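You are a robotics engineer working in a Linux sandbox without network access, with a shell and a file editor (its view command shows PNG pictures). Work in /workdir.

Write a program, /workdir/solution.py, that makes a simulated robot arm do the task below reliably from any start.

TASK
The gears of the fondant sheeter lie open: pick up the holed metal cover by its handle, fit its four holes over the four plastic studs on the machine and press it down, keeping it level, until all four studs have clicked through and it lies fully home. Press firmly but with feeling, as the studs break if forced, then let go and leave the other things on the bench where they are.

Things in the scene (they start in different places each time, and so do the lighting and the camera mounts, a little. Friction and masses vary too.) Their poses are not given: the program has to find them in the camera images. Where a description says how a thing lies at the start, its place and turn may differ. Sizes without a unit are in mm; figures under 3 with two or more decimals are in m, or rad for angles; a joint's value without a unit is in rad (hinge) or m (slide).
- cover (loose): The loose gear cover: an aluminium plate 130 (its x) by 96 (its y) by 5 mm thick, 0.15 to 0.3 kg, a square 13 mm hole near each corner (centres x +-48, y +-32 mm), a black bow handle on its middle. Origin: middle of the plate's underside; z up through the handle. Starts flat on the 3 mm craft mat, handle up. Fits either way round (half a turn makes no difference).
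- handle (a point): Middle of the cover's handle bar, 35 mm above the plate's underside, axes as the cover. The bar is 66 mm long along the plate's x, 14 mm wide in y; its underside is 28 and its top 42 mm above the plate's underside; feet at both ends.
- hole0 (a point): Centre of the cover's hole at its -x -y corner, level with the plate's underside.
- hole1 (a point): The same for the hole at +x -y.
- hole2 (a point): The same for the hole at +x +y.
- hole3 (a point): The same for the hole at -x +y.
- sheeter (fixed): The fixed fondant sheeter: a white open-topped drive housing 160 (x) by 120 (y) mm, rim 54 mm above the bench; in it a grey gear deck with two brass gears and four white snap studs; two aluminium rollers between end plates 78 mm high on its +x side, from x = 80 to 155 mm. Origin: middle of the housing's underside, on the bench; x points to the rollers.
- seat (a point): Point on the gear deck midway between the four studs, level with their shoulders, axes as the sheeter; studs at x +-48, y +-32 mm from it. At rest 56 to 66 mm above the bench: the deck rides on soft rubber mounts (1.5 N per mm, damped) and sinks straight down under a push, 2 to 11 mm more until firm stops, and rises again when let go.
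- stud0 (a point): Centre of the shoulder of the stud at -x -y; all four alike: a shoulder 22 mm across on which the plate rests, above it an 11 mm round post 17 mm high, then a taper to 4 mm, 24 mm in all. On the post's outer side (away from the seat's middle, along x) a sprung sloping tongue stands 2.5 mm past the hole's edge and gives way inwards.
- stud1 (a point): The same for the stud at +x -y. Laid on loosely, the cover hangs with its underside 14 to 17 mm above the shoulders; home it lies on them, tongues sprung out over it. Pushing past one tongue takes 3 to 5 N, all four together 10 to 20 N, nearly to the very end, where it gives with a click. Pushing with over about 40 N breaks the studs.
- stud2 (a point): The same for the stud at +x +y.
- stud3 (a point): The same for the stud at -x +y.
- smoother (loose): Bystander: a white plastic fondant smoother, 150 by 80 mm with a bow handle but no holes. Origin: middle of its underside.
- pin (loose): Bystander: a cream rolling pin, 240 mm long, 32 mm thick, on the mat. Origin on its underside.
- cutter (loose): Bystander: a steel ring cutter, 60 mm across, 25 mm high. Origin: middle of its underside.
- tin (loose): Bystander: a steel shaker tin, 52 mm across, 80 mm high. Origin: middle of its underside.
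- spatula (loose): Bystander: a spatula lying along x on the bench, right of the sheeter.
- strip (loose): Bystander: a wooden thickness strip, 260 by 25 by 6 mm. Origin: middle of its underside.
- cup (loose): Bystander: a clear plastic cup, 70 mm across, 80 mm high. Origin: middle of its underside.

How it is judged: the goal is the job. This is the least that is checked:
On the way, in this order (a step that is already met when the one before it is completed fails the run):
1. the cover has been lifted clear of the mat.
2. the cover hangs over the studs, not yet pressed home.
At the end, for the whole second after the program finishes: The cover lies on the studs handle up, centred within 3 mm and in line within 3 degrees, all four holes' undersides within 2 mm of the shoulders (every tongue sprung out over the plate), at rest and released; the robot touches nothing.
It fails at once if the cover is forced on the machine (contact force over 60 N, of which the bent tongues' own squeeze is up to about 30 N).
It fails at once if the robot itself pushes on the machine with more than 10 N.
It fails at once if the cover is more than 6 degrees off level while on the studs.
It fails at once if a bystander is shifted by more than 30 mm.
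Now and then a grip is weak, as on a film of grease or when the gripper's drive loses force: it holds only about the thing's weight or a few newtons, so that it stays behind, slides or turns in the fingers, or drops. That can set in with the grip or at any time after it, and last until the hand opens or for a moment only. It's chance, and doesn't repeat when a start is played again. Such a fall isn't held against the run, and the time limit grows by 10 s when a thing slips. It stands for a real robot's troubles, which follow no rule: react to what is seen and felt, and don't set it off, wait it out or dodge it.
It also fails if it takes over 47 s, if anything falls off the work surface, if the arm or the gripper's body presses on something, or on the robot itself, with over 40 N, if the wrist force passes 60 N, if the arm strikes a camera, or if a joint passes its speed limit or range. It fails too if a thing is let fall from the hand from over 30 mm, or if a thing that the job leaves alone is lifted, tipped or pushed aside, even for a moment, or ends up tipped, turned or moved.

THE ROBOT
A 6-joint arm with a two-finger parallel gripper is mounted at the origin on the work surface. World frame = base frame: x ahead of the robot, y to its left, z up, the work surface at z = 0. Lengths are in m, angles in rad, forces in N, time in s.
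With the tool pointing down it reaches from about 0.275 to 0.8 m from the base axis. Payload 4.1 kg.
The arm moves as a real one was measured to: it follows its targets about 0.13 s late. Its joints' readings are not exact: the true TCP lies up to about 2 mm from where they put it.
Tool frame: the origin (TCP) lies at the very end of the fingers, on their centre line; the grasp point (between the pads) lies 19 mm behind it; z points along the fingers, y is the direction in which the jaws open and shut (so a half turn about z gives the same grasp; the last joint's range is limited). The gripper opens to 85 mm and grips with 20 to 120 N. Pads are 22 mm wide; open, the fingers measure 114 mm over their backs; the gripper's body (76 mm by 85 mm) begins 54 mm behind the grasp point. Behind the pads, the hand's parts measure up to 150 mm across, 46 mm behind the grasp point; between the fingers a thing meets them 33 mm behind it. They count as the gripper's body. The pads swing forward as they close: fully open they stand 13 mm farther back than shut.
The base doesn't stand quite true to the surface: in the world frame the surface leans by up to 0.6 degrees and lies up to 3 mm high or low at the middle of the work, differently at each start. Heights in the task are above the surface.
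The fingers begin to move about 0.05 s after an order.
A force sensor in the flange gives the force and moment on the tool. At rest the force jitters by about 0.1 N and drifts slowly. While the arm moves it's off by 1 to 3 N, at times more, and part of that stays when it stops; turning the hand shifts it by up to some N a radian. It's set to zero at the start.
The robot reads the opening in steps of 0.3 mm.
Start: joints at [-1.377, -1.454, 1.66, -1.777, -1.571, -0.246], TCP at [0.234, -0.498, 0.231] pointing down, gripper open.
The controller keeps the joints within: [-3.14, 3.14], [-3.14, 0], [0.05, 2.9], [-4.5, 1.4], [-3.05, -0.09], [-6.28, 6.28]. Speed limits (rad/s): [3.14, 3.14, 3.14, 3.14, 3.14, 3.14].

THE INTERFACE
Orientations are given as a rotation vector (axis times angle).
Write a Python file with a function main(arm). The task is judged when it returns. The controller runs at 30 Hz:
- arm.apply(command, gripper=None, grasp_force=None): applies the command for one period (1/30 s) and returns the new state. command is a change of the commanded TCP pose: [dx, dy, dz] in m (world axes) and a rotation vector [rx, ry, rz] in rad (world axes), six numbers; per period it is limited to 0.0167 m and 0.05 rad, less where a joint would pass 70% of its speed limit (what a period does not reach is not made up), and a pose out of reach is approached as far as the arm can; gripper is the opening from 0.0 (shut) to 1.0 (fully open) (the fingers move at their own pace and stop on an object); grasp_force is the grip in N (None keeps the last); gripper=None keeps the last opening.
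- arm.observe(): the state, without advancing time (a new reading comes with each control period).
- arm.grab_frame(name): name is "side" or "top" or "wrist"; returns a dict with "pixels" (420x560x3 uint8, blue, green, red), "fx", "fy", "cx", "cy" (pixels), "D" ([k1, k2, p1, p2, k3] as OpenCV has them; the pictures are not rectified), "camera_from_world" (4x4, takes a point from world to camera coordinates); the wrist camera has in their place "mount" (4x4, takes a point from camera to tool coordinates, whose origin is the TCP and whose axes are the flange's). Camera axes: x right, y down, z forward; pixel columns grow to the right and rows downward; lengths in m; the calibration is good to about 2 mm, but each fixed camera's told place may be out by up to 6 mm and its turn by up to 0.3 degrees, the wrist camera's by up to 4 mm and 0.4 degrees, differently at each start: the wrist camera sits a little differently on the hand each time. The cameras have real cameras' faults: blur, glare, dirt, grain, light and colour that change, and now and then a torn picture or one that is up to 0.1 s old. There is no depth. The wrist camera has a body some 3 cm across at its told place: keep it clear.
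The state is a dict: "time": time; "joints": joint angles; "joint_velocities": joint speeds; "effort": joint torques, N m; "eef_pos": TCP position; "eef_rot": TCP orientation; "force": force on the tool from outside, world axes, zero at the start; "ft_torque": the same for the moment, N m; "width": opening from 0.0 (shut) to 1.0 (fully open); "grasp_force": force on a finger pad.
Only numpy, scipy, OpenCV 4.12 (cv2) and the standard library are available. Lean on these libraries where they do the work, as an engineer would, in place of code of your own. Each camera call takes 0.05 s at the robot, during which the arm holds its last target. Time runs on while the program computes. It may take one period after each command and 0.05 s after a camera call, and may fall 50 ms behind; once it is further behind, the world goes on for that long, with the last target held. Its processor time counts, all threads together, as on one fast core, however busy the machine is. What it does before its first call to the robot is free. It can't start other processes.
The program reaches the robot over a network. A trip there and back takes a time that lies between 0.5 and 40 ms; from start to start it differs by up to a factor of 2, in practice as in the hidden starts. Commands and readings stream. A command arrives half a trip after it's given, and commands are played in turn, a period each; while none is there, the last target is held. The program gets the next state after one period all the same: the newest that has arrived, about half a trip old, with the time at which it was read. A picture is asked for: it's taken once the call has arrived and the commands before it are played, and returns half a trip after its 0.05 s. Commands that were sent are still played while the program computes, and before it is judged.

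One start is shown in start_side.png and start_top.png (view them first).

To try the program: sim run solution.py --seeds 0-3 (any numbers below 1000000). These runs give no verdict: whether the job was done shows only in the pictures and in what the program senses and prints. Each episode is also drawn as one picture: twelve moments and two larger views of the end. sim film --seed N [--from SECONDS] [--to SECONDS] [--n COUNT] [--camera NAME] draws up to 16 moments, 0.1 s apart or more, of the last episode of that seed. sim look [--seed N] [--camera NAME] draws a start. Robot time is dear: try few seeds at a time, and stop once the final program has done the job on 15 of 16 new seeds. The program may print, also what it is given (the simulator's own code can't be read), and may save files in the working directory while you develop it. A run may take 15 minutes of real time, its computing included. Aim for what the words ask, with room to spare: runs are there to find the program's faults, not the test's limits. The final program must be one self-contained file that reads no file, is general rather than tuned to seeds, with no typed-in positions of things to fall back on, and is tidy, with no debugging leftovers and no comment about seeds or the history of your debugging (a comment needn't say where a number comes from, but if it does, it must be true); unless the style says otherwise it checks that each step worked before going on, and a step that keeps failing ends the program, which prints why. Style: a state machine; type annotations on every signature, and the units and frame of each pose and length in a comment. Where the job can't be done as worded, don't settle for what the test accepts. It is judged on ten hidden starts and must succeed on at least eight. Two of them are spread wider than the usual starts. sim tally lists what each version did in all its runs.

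View /workdir/start_side.png

View /workdir/start_top.png

```bash
cd /workdir; ls -la; sim --help; sim run --help; sim look --help; sim film --help; nproc; python3 -c "import cv2,scipy,sys;print(cv2.__version__,scipy.__version__,sys.version)"
```

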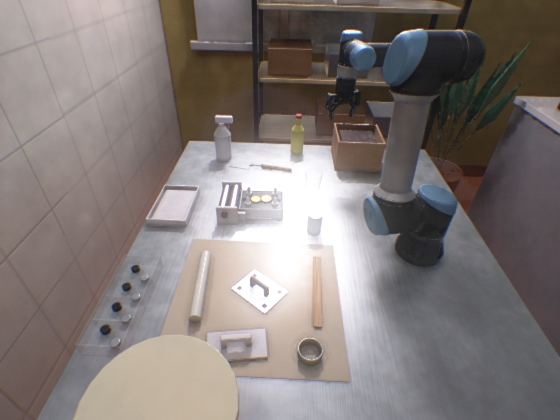

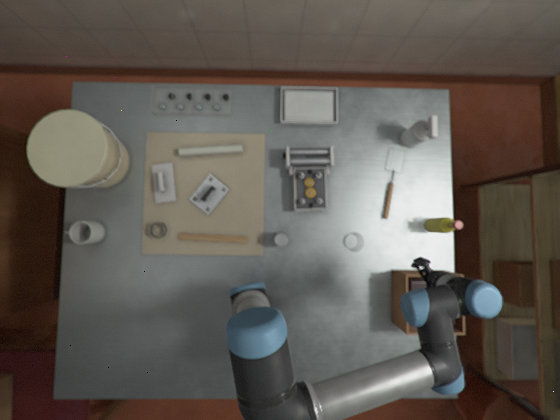

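```text
total 580
drwxr-xr-x  3 agent agent   4096 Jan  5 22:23 .
drwxr-xr-x 23 root  root    4096 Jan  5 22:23 ..
drwxr-xr-x  2 agent agent   4096 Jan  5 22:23 pics
-rw-r--r--  1 agent agent 264568 Jan  1  1970 start_side.png
-rw-r--r--  1 agent agent 311663 Jan  1  1970 start_top.png
usage: sim [-h] {run,look,film,tally} ...

positional arguments:
  {run,look,film,tally}

options:
  -h, --help            show this help message and exit
usage: sim run [-h] [--seeds SEEDS] [--film] program

positional arguments:
  program

options:
  -h, --help     show this help message and exit
  --seeds SEEDS
  --film
usage: sim look [-h] [--seed SEED] [--camera CAMERA]

options:
  -h, --help       show this help message and exit
  --seed SEED
  --camera CAMERA
usage: sim film [-h] [--seed SEED] [--from START] [--to STOP] [--n N]
                [--camera CAMERA]

options:
  -h, --help       show this help message and exit
  --seed SEED
  --from START
  --to STOP
  --n N
  --camera CAMERA
4
4.12.0 1.16.1 3.13.15 (main, Aug  5 2026, 12:25:43) [GCC 15.3.0]
```

```bash
cd /workdir; for s in 1 2 3 4 5 6; do sim look --seed $s --camera top; done; sim look --seed 1 --camera wrist; ls pics
mkdir -p d; cat > p0.py <<'E'
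import numpy as np, pickle, time, os
def main(arm):
    np.set_printoptions(precision=4,suppress=True)
    s=arm.observe(); print(s)
    fr={}
    for n in ('top','side','wrist'):
        f=arm.grab_frame(n); fr[n]=f
        print(n,{k:v for k,v in f.items() if k!='pixels'}, arm.observe()['time'])
    pickle.dump(fr,open('d/p0_%d.pkl'%len(os.listdir('d')),'wb'))
E
time sim run p0.py --seeds 0; ls d
```

```text
picture: /workdir/pics/look_1.png
picture: /workdir/pics/look_2.png
picture: /workdir/pics/look_3.png
picture: /workdir/pics/look_4.png
picture: /workdir/pics/look_5.png
picture: /workdir/pics/look_6.png
picture: /workdir/pics/look_7.png
look_1.png
look_2.png
look_3.png
look_4.png
look_5.png
look_6.png
look_7.png
seed 0: ran (1.49 s)
  peaks (forces smoothed over 0.04 s; joint_speed as a share of its limit): {'wrist_N': 0.02, 'joint_speed': 0.0}
  printed:
    {'time': 0.0, 'joints': array([-1.3771, -1.4535,  1.66  , -1.7773, -1.5708, -0.2461]), 'joint_velocities': array([ 0.0009, -0.0003, -0.0017, -0.0002, -0.0018, -0.    ]), 'effort': array([ -0.081 , -27.5955, -22.7154,  -2.5686,  -0.0122,   0.0145]), 'eef_pos': array([ 0.2342, -0.4976,  0.2313]), 'eef_rot': array([-2.6525,  1.6834,  0.    ]), 'force': array([0., 0., 0.]), 'ft_torque': array([-0.0001, -0.0009,  0.0005]), 'grasp_force': 0.0, 'width': 1.0016861826697891}
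    top {'fx': 320.55625000000003, 'fy': 320.6525, 'cx': 281.67, 'cy': 203.83875, 'D': array([-0.0326,  0.0369, -0.0002, -0.0002, -0.0128]), 'camera_from_world': array([[-0.0073, -1.    , -0.0035, -0.0753],
           [-0.9955,  0.0076, -0.0949,  0.5016],
           [ 0.0949,  0.0028, -0.9955,  1.1639],
           [ 0.    ,  0.    ,  0.    ,  1.    ]])} 0.0583
    side {'fx': 339.99875, 'fy': 339.955, 'cx': 275.39625, 'cy': 213.56875, 'D': array([-0.0498,  0.0519, -0.0003,  0.0008, -0.0152]), 'camera_from_world': array([[-0.9979, -0.0625,  0.0165,  0.4907],
           [-0.0512,  0.6084, -0.792 ,  0.1264],
           [ 0.0394, -0.7911, -0.6104,  1.1042],
           [ 0.    ,  0.    ,  0.    ,  1.    ]])} 0.1167
    wrist {'fx': 204.26392092257, 'fy': 203.87644151565075, 'cx': 276.9260296540362, 'cy': 211.928665568369, 'D': array([0., 0., 0., 0., 0.]), 'mount': array([[ 0.0013, -0.9611, -0.2763,  0.071 ],
           [ 1.    ,  0.0011,  0.0009,  0.0241],
           [-0.0006, -0.2763,  0.9611, -0.1445],
           [ 0.    ,  0.    ,  0.    ,  1.    ]])} 0.1833
1 run
p0_0.pkl

real	0m3.085s
user	0m0.019s
sys	0m0.008s
```

```bash
cd /workdir; python3 -c "
import cv2,numpy as np
I=[cv2.imread(f'pics/look_{i}.png') for i in range(1,8)]
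print([i.shape for i in I])
cv2.imwrite('m.png',np.vstack([np.hstack(I[0:3]),np.hstack(I[3:6])]))"
```

View /workdir/m.png

View /workdir/pics/look_7.png

```text
[(420, 560, 3), (420, 560, 3), (420, 560, 3), (420, 560, 3), (420, 560, 3), (420, 560, 3), (420, 560, 3)]
```

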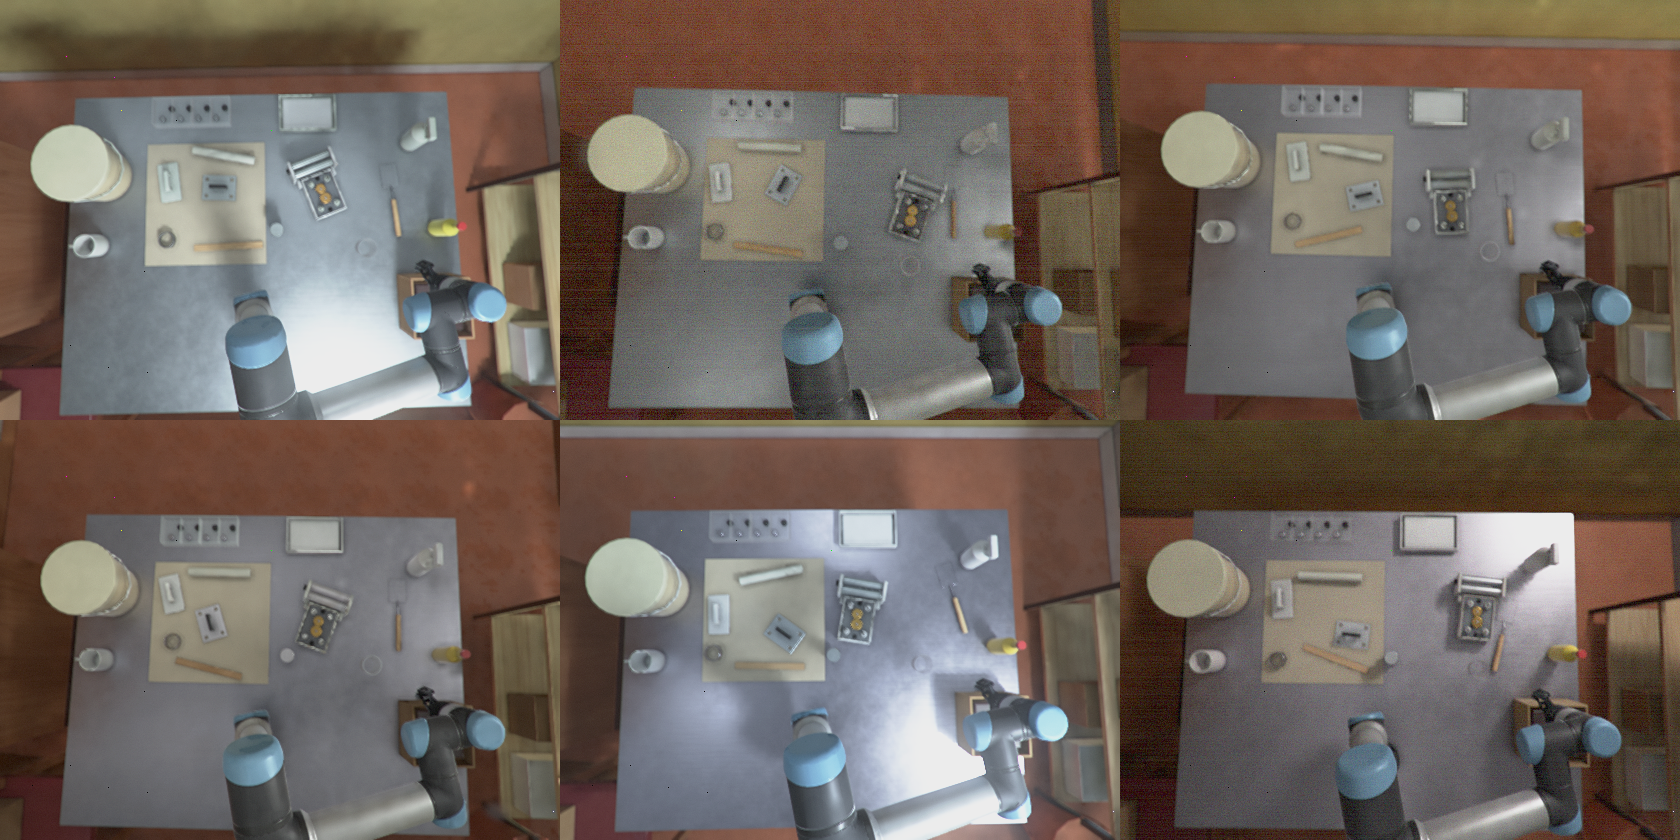

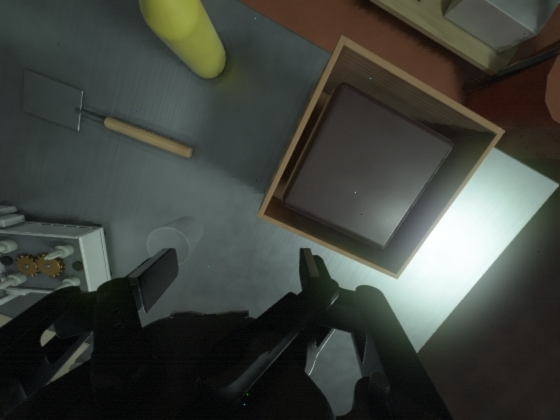

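```bash
cd /workdir; cat > r.py <<'E'
import pickle,cv2,numpy as np
fr=pickle.load(open('d/p0_0.pkl','rb'))
out=[]
for n in('top','side'):
  f=fr[n]
  K=np.array([[f['fx'],0,f['cx']],[0,f['fy'],f['cy']],[0,0,1]]);T=f['camera_from_world']
  xs=np.arange(.75,.2,-.001);ys=np.arange(.5,-.55,-.001)
  X,Y=np.meshgrid(xs,ys,indexing='ij');P=np.stack([X,Y,0*X+.05],-1).reshape(-1,3)
  uv=cv2.projectPoints(P,cv2.Rodrigues(T[:3,:3])[0],T[:3,3],K,f['D'])[0].reshape(*X.shape,2).astype('f4')
  out.append(cv2.remap(f['pixels'],uv,None,cv2.INTER_CUBIC))
cv2.imwrite('m.png',np.vstack(out))
E
python3 r.py
```

View /workdir/m.png

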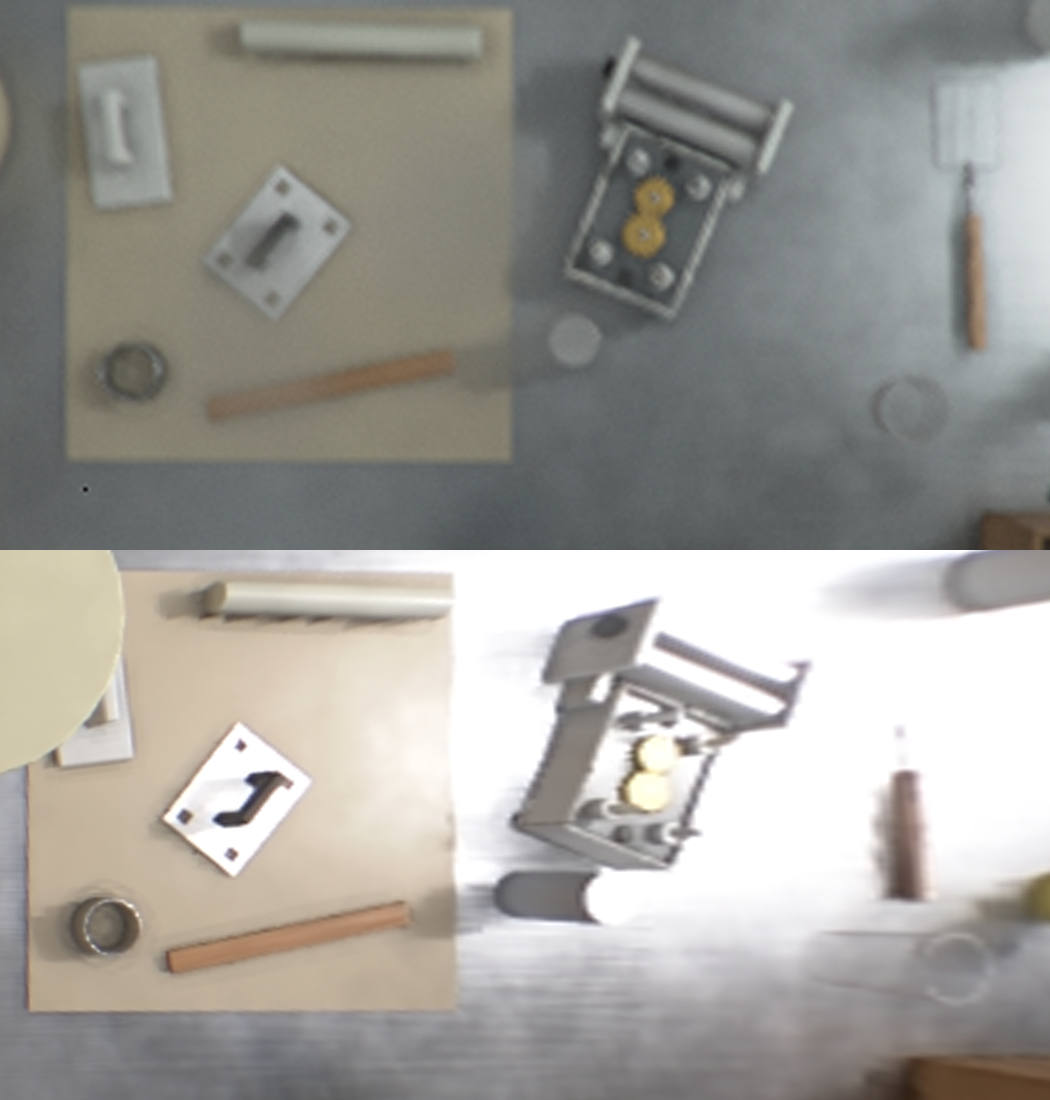

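```bash
cd /workdir; cat > p1.py <<'E'
import numpy as np, pickle, time, os, cv2
from scipy.spatial.transform import Rotation as R
def down(y): return R.from_euler('z',y)*R.from_euler('x',np.pi)
def main(arm):
    np.set_printoptions(precision=4,suppress=True)
    s=arm.observe(); c={'p':s['eef_pos'].copy(),'r':R.from_rotvec(s['eef_rot'])}
    log=[];fr=[]
    def ap(d,**k):
        s=arm.apply(d,**k); log.append((c['p'].copy(),s)); return s
    def go(p,y,v=.3,wait=10,**k):
        p=np.array(p);p0=c['p'].copy();rv=(down(y)*c['r'].inv()).as_rotvec()
        n=int(max(8,30*1.6*np.linalg.norm(p-p0)/v,30*1.6*np.linalg.norm(rv)/1.3))
        u=(1-np.cos(np.linspace(0,np.pi,n+1)))/2
        for du in np.diff(u):
            c['p']=c['p']+du*(p-p0); ap(np.r_[du*(p-p0),du*rv],**k)
        c['r']=down(y)
        for i in range(wait): s=ap(np.zeros(6))
        print(s['time'],s['eef_pos']-p,(R.from_rotvec(s['eef_rot'])*c['r'].inv()).as_rotvec(),s['force'],s['width'],s['grasp_force'])
    def snap(t):
        f=arm.grab_frame('wrist');f['s']=arm.observe();f['tag']=t;fr.append(f)
    S=np.array([.533,-.150]);a=np.radians(-22.9);e=np.array([np.cos(a),np.sin(a)])
    go([*(S-.04*e),.16],a);snap('s1')
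    go([*(S-.06*e),.11],a);snap('s2')
    C=np.array([.512,.233]);b=np.radians(-36);g=np.array([np.cos(b),np.sin(b)])
    go([*(C-.05*g),.13],b);snap('c1')
    go([*(C-.05*g),.07],b);snap('c2')
    go([*C,.07],b);snap('c3')
    go([*C,.018],b,v=.1,gripper=.6);snap('c4')
    for i in range(25): s=ap(np.zeros(6),gripper=0,grasp_force=80)
    snap('c5')
    go([*C,.13],b);snap('h1')
    go([*(S-.11*e),.125],a);snap('h2')
    go([*S,.125],a);snap('h3')
    go([*S,.110],a);snap('h4')
    pickle.dump((fr,log),open('d/p1.pkl','wb'))
E
sim run p1.py --seeds 0; python3 -c "
import pickle,cv2,numpy as np
fr,log=pickle.load(open('d/p1.pkl','rb'))
I=[f['pixels'] for f in fr];I+=[I[0]*0]
cv2.imwrite('m.png',np.vstack([np.hstack(I[i:i+3]) for i in range(0,12,3)]))"
```

View /workdir/m.png

```text
seed 0: ran (15.52 s)
  peaks (forces smoothed over 0.04 s; joint_speed as a share of its limit): {'wrist_N': 4.19, 'joint_speed': 0.27}
  printed:
    2.725 [-0. -0.  0.] [-0. -0. -0.] [-7.2301 -1.5604 -0.385 ] 1.0016861826697891 0.0
    3.3917 [ 0.     -0.      0.0001] [ 0.0001  0.0002 -0.    ] [-7.025  -1.2611  0.4588] 1.0016861826697891 0.0
    5.8583 [-0. -0. -0.] [-0.      0.      0.0001] [-4.9191 -0.5254 -0.1318] 1.0016861826697891 0.0
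    6.5583 [-0.     -0.      0.0001] [-0.0001  0.0002 -0.    ] [-5.191  -0.4657  0.2613] 1.0016861826697891 0.0
    7.2167 [-0.0001  0.     -0.    ] [-0.      0.     -0.0002] [-5.4607  0.2179 -0.0246] 1.0016861826697891 0.0
    8.4167 [-0. -0.  0.] [-0.  0. -0.] [-5.1442 -0.3065  0.5323] 0.5989812646370023 0.0
    10.2833 [-0.0001 -0.     -0.0002] [-0.0001  0.0003 -0.    ] [-4.62  -0.083 -2.407] 0.14889929742388755 77.85899519920349
    12.5167 [-0.0001  0.0001 -0.0001] [ 0.0002  0.0004 -0.0001] [-6.9893 -0.5947 -2.1108] 0.14889929742388755 77.86473155021667
    13.475 [-0.0002  0.0001 -0.0002] [ 0.0003  0.0005 -0.    ] [-7.9837 -1.0653 -1.988 ] 0.14889929742388755 77.86583662033081
    14.1417 [-0.0001  0.0001 -0.0001] [ 0.0003  0.0005 -0.    ] [-7.2453 -0.98   -1.8051] 0.14889929742388755 77.86590456962585
seed 0 drawn, picture: /workdir/pics/film_2_0.png
1 run
```

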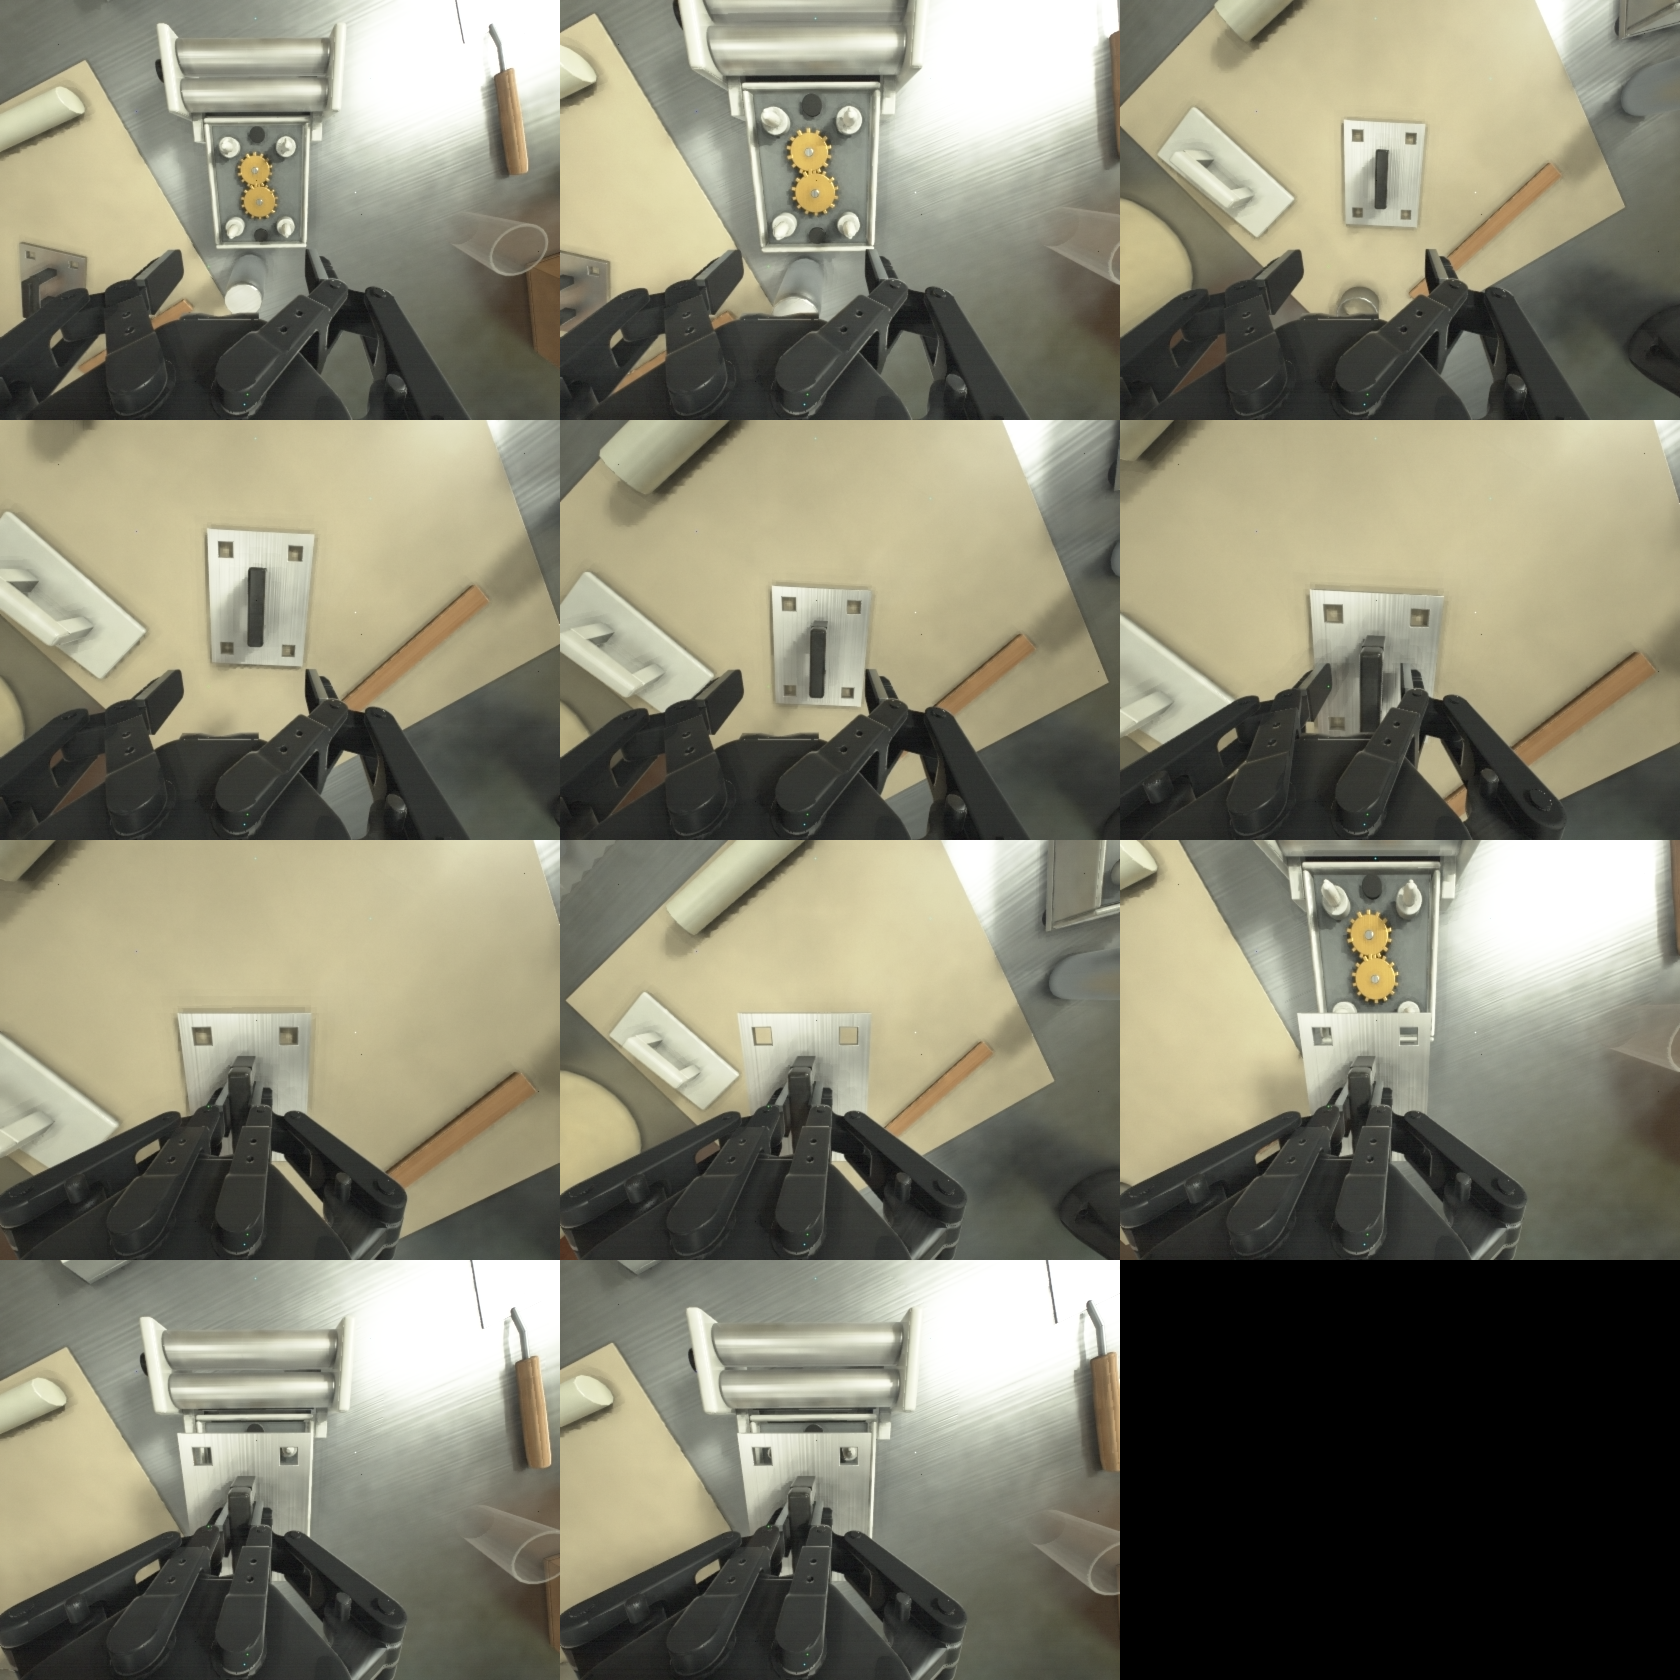

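```bash
cd /workdir; python3 -c "
import pickle,cv2,numpy as np
np.set_printoptions(precision=3,suppress=True,linewidth=200)
fr,log=pickle.load(open('d/p1.pkl','rb'))
F={f['tag']:f['pixels'] for f in fr}
z=lambda t,x,y:cv2.resize(F[t][y:y+200,x:x+180],None,fx=4.4,fy=4.4,interpolation=cv2.INTER_CUBIC)
cv2.imwrite('m.png',np.vstack([np.hstack([z('s2',165,65),z('h2',165,10)]),np.hstack([z('c2',170,80),z('h4',160,120)])]))
for p,s in log[-75::2]: print(round(s['time'],2),(s['eef_pos']-p)*1000,s['force'],s['ft_torque'])
for p,s in log[235:270]: print(round(s['time'],2),s['width'],s['grasp_force'],s['force'],s['ft_torque'])
"; python3 -c "import matplotlib"
```

View /workdir/m.png

```text
11.55 [ 8.803 35.712  0.463] [-6.53  -0.561 -2.32 ] [-0.035  0.221  0.051]
11.62 [ 8.387 34.047  0.427] [-6.857 -1.175 -1.908] [-0.049  0.213  0.041]
11.68 [ 7.858 31.939  0.387] [-6.43  -1.528 -1.084] [-0.069  0.223  0.045]
11.75 [ 7.22  29.405  0.341] [-6.494 -1.8   -1.834] [-0.073  0.241  0.054]
11.82 [ 6.487 26.495  0.293] [-7.265 -1.508 -1.862] [-0.084  0.222  0.049]
11.88 [ 5.715 23.203  0.291] [-7.017 -1.887 -2.271] [-0.119  0.216  0.048]
11.95 [ 4.767 19.654  0.18 ] [-5.931 -1.704 -2.466] [-0.113  0.238  0.061]
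12.02 [ 3.801 15.827  0.109] [-7.108 -1.982 -2.557] [-0.135  0.261  0.043]
12.08 [ 2.794 11.783  0.045] [-6.86  -1.254 -1.937] [-0.111  0.247  0.046]
12.15 [ 1.76   7.579 -0.027] [-6.534 -1.57  -2.177] [-0.137  0.251  0.04 ]
12.22 [ 0.772  3.551 -0.09 ] [-7.308 -1.481 -1.878] [-0.125  0.266  0.042]
12.28 [ 0.223  1.312 -0.122] [-7.312 -1.039 -2.097] [-0.096  0.267  0.04 ]
12.35 [ 0.008  0.464 -0.136] [-7.059 -0.645 -1.958] [-0.042  0.243  0.06 ]
12.42 [-0.062  0.18  -0.135] [-7.394 -0.597 -2.097] [-0.025  0.249  0.048]
12.48 [-0.089  0.09  -0.135] [-7.076 -0.589 -1.793] [-0.027  0.231  0.051]
12.61 [-0.959  0.423 -0.13 ] [-7.092 -0.655 -1.851] [-0.018  0.242  0.05 ]
12.68 [-7.368  3.201 -0.14 ] [-7.975 -0.305 -2.015] [0.034 0.362 0.044]
12.74 [-17.11    7.318  -0.137] [-8.939 -0.254 -1.687] [0.09  0.486 0.045]
12.81 [-26.297  11.189   0.026] [-9.211  0.138 -1.963] [0.078 0.479 0.06 ]
12.88 [-32.592  13.805   0.213] [-9.097 -0.319 -1.992] [0.042 0.443 0.048]
12.94 [-34.666  14.61    0.369] [-8.006 -1.069 -2.052] [-0.012  0.332  0.052]
13.01 [-32.163  13.492   0.405] [-6.921 -1.972 -1.892] [-0.046  0.211  0.049]
13.07 [-25.353  10.577   0.295] [-5.902 -1.195 -2.032] [-0.089  0.099  0.05 ]
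13.14 [-15.147   6.253   0.094] [-5.617 -2.371 -1.916] [-0.153  0.021  0.041]
13.21 [-6.311  2.53  -0.144] [-5.537 -2.099 -2.033] [-0.173 -0.008  0.052]
13.28 [-2.335  0.899 -0.314] [-6.877 -1.491 -2.593] [-0.085  0.133  0.044]
13.34 [-0.888  0.341 -0.292] [-7.523 -1.155 -1.939] [-0.051  0.201  0.045]
13.41 [-0.362  0.145 -0.256] [-7.749 -1.18  -1.975] [-0.028  0.259  0.062]
13.47 [-0.205  0.092 -0.227] [-7.984 -1.065 -1.988] [-0.052  0.259  0.055]
13.61 [-0.104  0.057  1.996] [-7.826 -0.833 -1.73 ] [-0.03   0.267  0.045]
13.68 [-0.018  0.011  6.627] [-7.645 -0.937 -1.074] [-0.041  0.257  0.052]
13.74 [0.016 0.003 9.12 ] [-7.233 -1.08  -1.042] [-0.028  0.247  0.039]
13.81 [-0.015  0.013  6.851] [-7.573 -1.361 -1.487] [-0.025  0.227  0.046]
13.88 [-0.164  0.08   2.802] [-7.489 -0.772 -2.253] [-0.014  0.249  0.049]
13.94 [-0.205  0.103  0.791] [-7.705 -1.124 -2.097] [-0.043  0.265  0.042]
14.01 [-0.173  0.085  0.106] [-7.43  -0.978 -1.57 ] [-0.034  0.234  0.056]
14.07 [-0.134  0.066 -0.091] [-7.231 -0.981 -1.619] [-0.047  0.239  0.055]
14.14 [-0.115  0.059 -0.143] [-7.245 -0.98  -1.805] [-0.026  0.23   0.036]
8.18 0.5989812646370023 0.0 [-5.02  -0.246  0.066] [0.005 0.183 0.022]
8.22 0.5989812646370023 0.0 [-5.246 -0.263  0.369] [-0.001  0.182  0.026]
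8.25 0.5989812646370023 0.0 [-5.128 -0.493  0.522] [-0.008  0.189  0.017]
8.28 0.5989812646370023 0.0 [-5.183 -0.312  0.33 ] [0.    0.178 0.037]
8.32 0.5989812646370023 0.0 [-5.161 -0.2    0.558] [-0.011  0.185  0.034]
8.35 0.5989812646370023 0.0 [-5.292 -0.447  0.774] [-0.007  0.177  0.034]
8.38 0.5989812646370023 0.0 [-5.276 -0.215  0.535] [-0.013  0.173  0.022]
8.42 0.5989812646370023 0.0 [-5.144 -0.306  0.532] [-0.005  0.18   0.022]
8.52 0.5989812646370023 0.0 [-5.289 -0.39   0.424] [-0.002  0.166  0.031]
8.55 0.5989812646370023 0.0 [-5.338 -0.328  0.484] [-0.003  0.184  0.033]
8.58 0.5583723653395785 0.0 [-5.149 -0.149  0.453] [-0.011  0.183  0.032]
8.62 0.5042271662763466 0.0 [-5.309 -0.543  0.551] [-0.018  0.184  0.025]
8.65 0.4433138173302107 0.0 [-5.12  -0.48   0.394] [-0.012  0.173  0.03 ]
8.68 0.38578454332552686 0.0 [-5.247 -0.331  0.398] [-0.006  0.171  0.028]
8.72 0.3282552693208431 0.0 [-5.158 -0.404  0.521] [-0.011  0.184  0.031]
8.75 0.2673419203747072 0.03519436111673713 [-5.48  -0.349  0.332] [-0.022  0.225  0.03 ]
8.78 0.20981264637002342 0.35794906318187714 [-5.701 -1.307  0.986] [-0.238  0.31   0.024]
8.82 0.15566744730679155 44.375678300857544 [-8.729  0.329 16.955] [ 0.094  1.059 -0.076]
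8.85 0.14889929742388755 78.26064348220825 [-4.996  0.069  0.701] [0.079 0.169 0.017]
8.88 0.14889929742388755 78.29759001731873 [-5.141 -0.208  2.357] [0.025 0.148 0.02 ]
8.92 0.14889929742388755 78.29614162445068 [-5.153 -0.211  2.417] [0.034 0.156 0.021]
8.95 0.14889929742388755 78.29650640487671 [-5.214 -0.046  2.523] [0.023 0.138 0.035]
8.98 0.14889929742388755 78.29626679420471 [-5.18  -0.222  2.572] [0.026 0.157 0.027]
9.02 0.14889929742388755 78.29635262489319 [-5.021 -0.095  2.516] [0.037 0.149 0.023]
9.05 0.14889929742388755 78.29594850540161 [-5.073 -0.261  2.373] [0.034 0.167 0.009]
9.08 0.14889929742388755 78.29610228538513 [-5.202 -0.107  2.466] [0.039 0.164 0.03 ]
9.12 0.14889929742388755 78.29574823379517 [-5.067 -0.253  2.338] [0.033 0.148 0.02 ]
9.15 0.14889929742388755 78.29651355743408 [-5.081 -0.227  2.45 ] [0.028 0.143 0.031]
9.18 0.14889929742388755 78.29638481140137 [-5.199 -0.175  2.522] [0.033 0.157 0.024]
9.22 0.14889929742388755 78.29609870910645 [-5.107 -0.298  2.572] [0.029 0.162 0.035]
9.25 0.14889929742388755 78.29627394676208 [-5.139 -0.114  2.588] [0.041 0.153 0.023]
9.28 0.14889929742388755 78.29558372497559 [-5.051 -0.138  2.486] [0.031 0.153 0.021]
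9.32 0.14889929742388755 78.29609870910645 [-5.074 -0.187  2.343] [0.032 0.147 0.033]
9.42 0.14889929742388755 78.2956337928772 [-5.043 -0.143  2.357] [0.031 0.161 0.016]
9.45 0.14889929742388755 78.21171641349792 [-4.447 -0.069  0.482] [0.062 0.013 0.025]
Traceback (most recent call last):
  File "<string>", line 1, in <module>
    import matplotlib
ModuleNotFoundError: No module named 'matplotlib'
```

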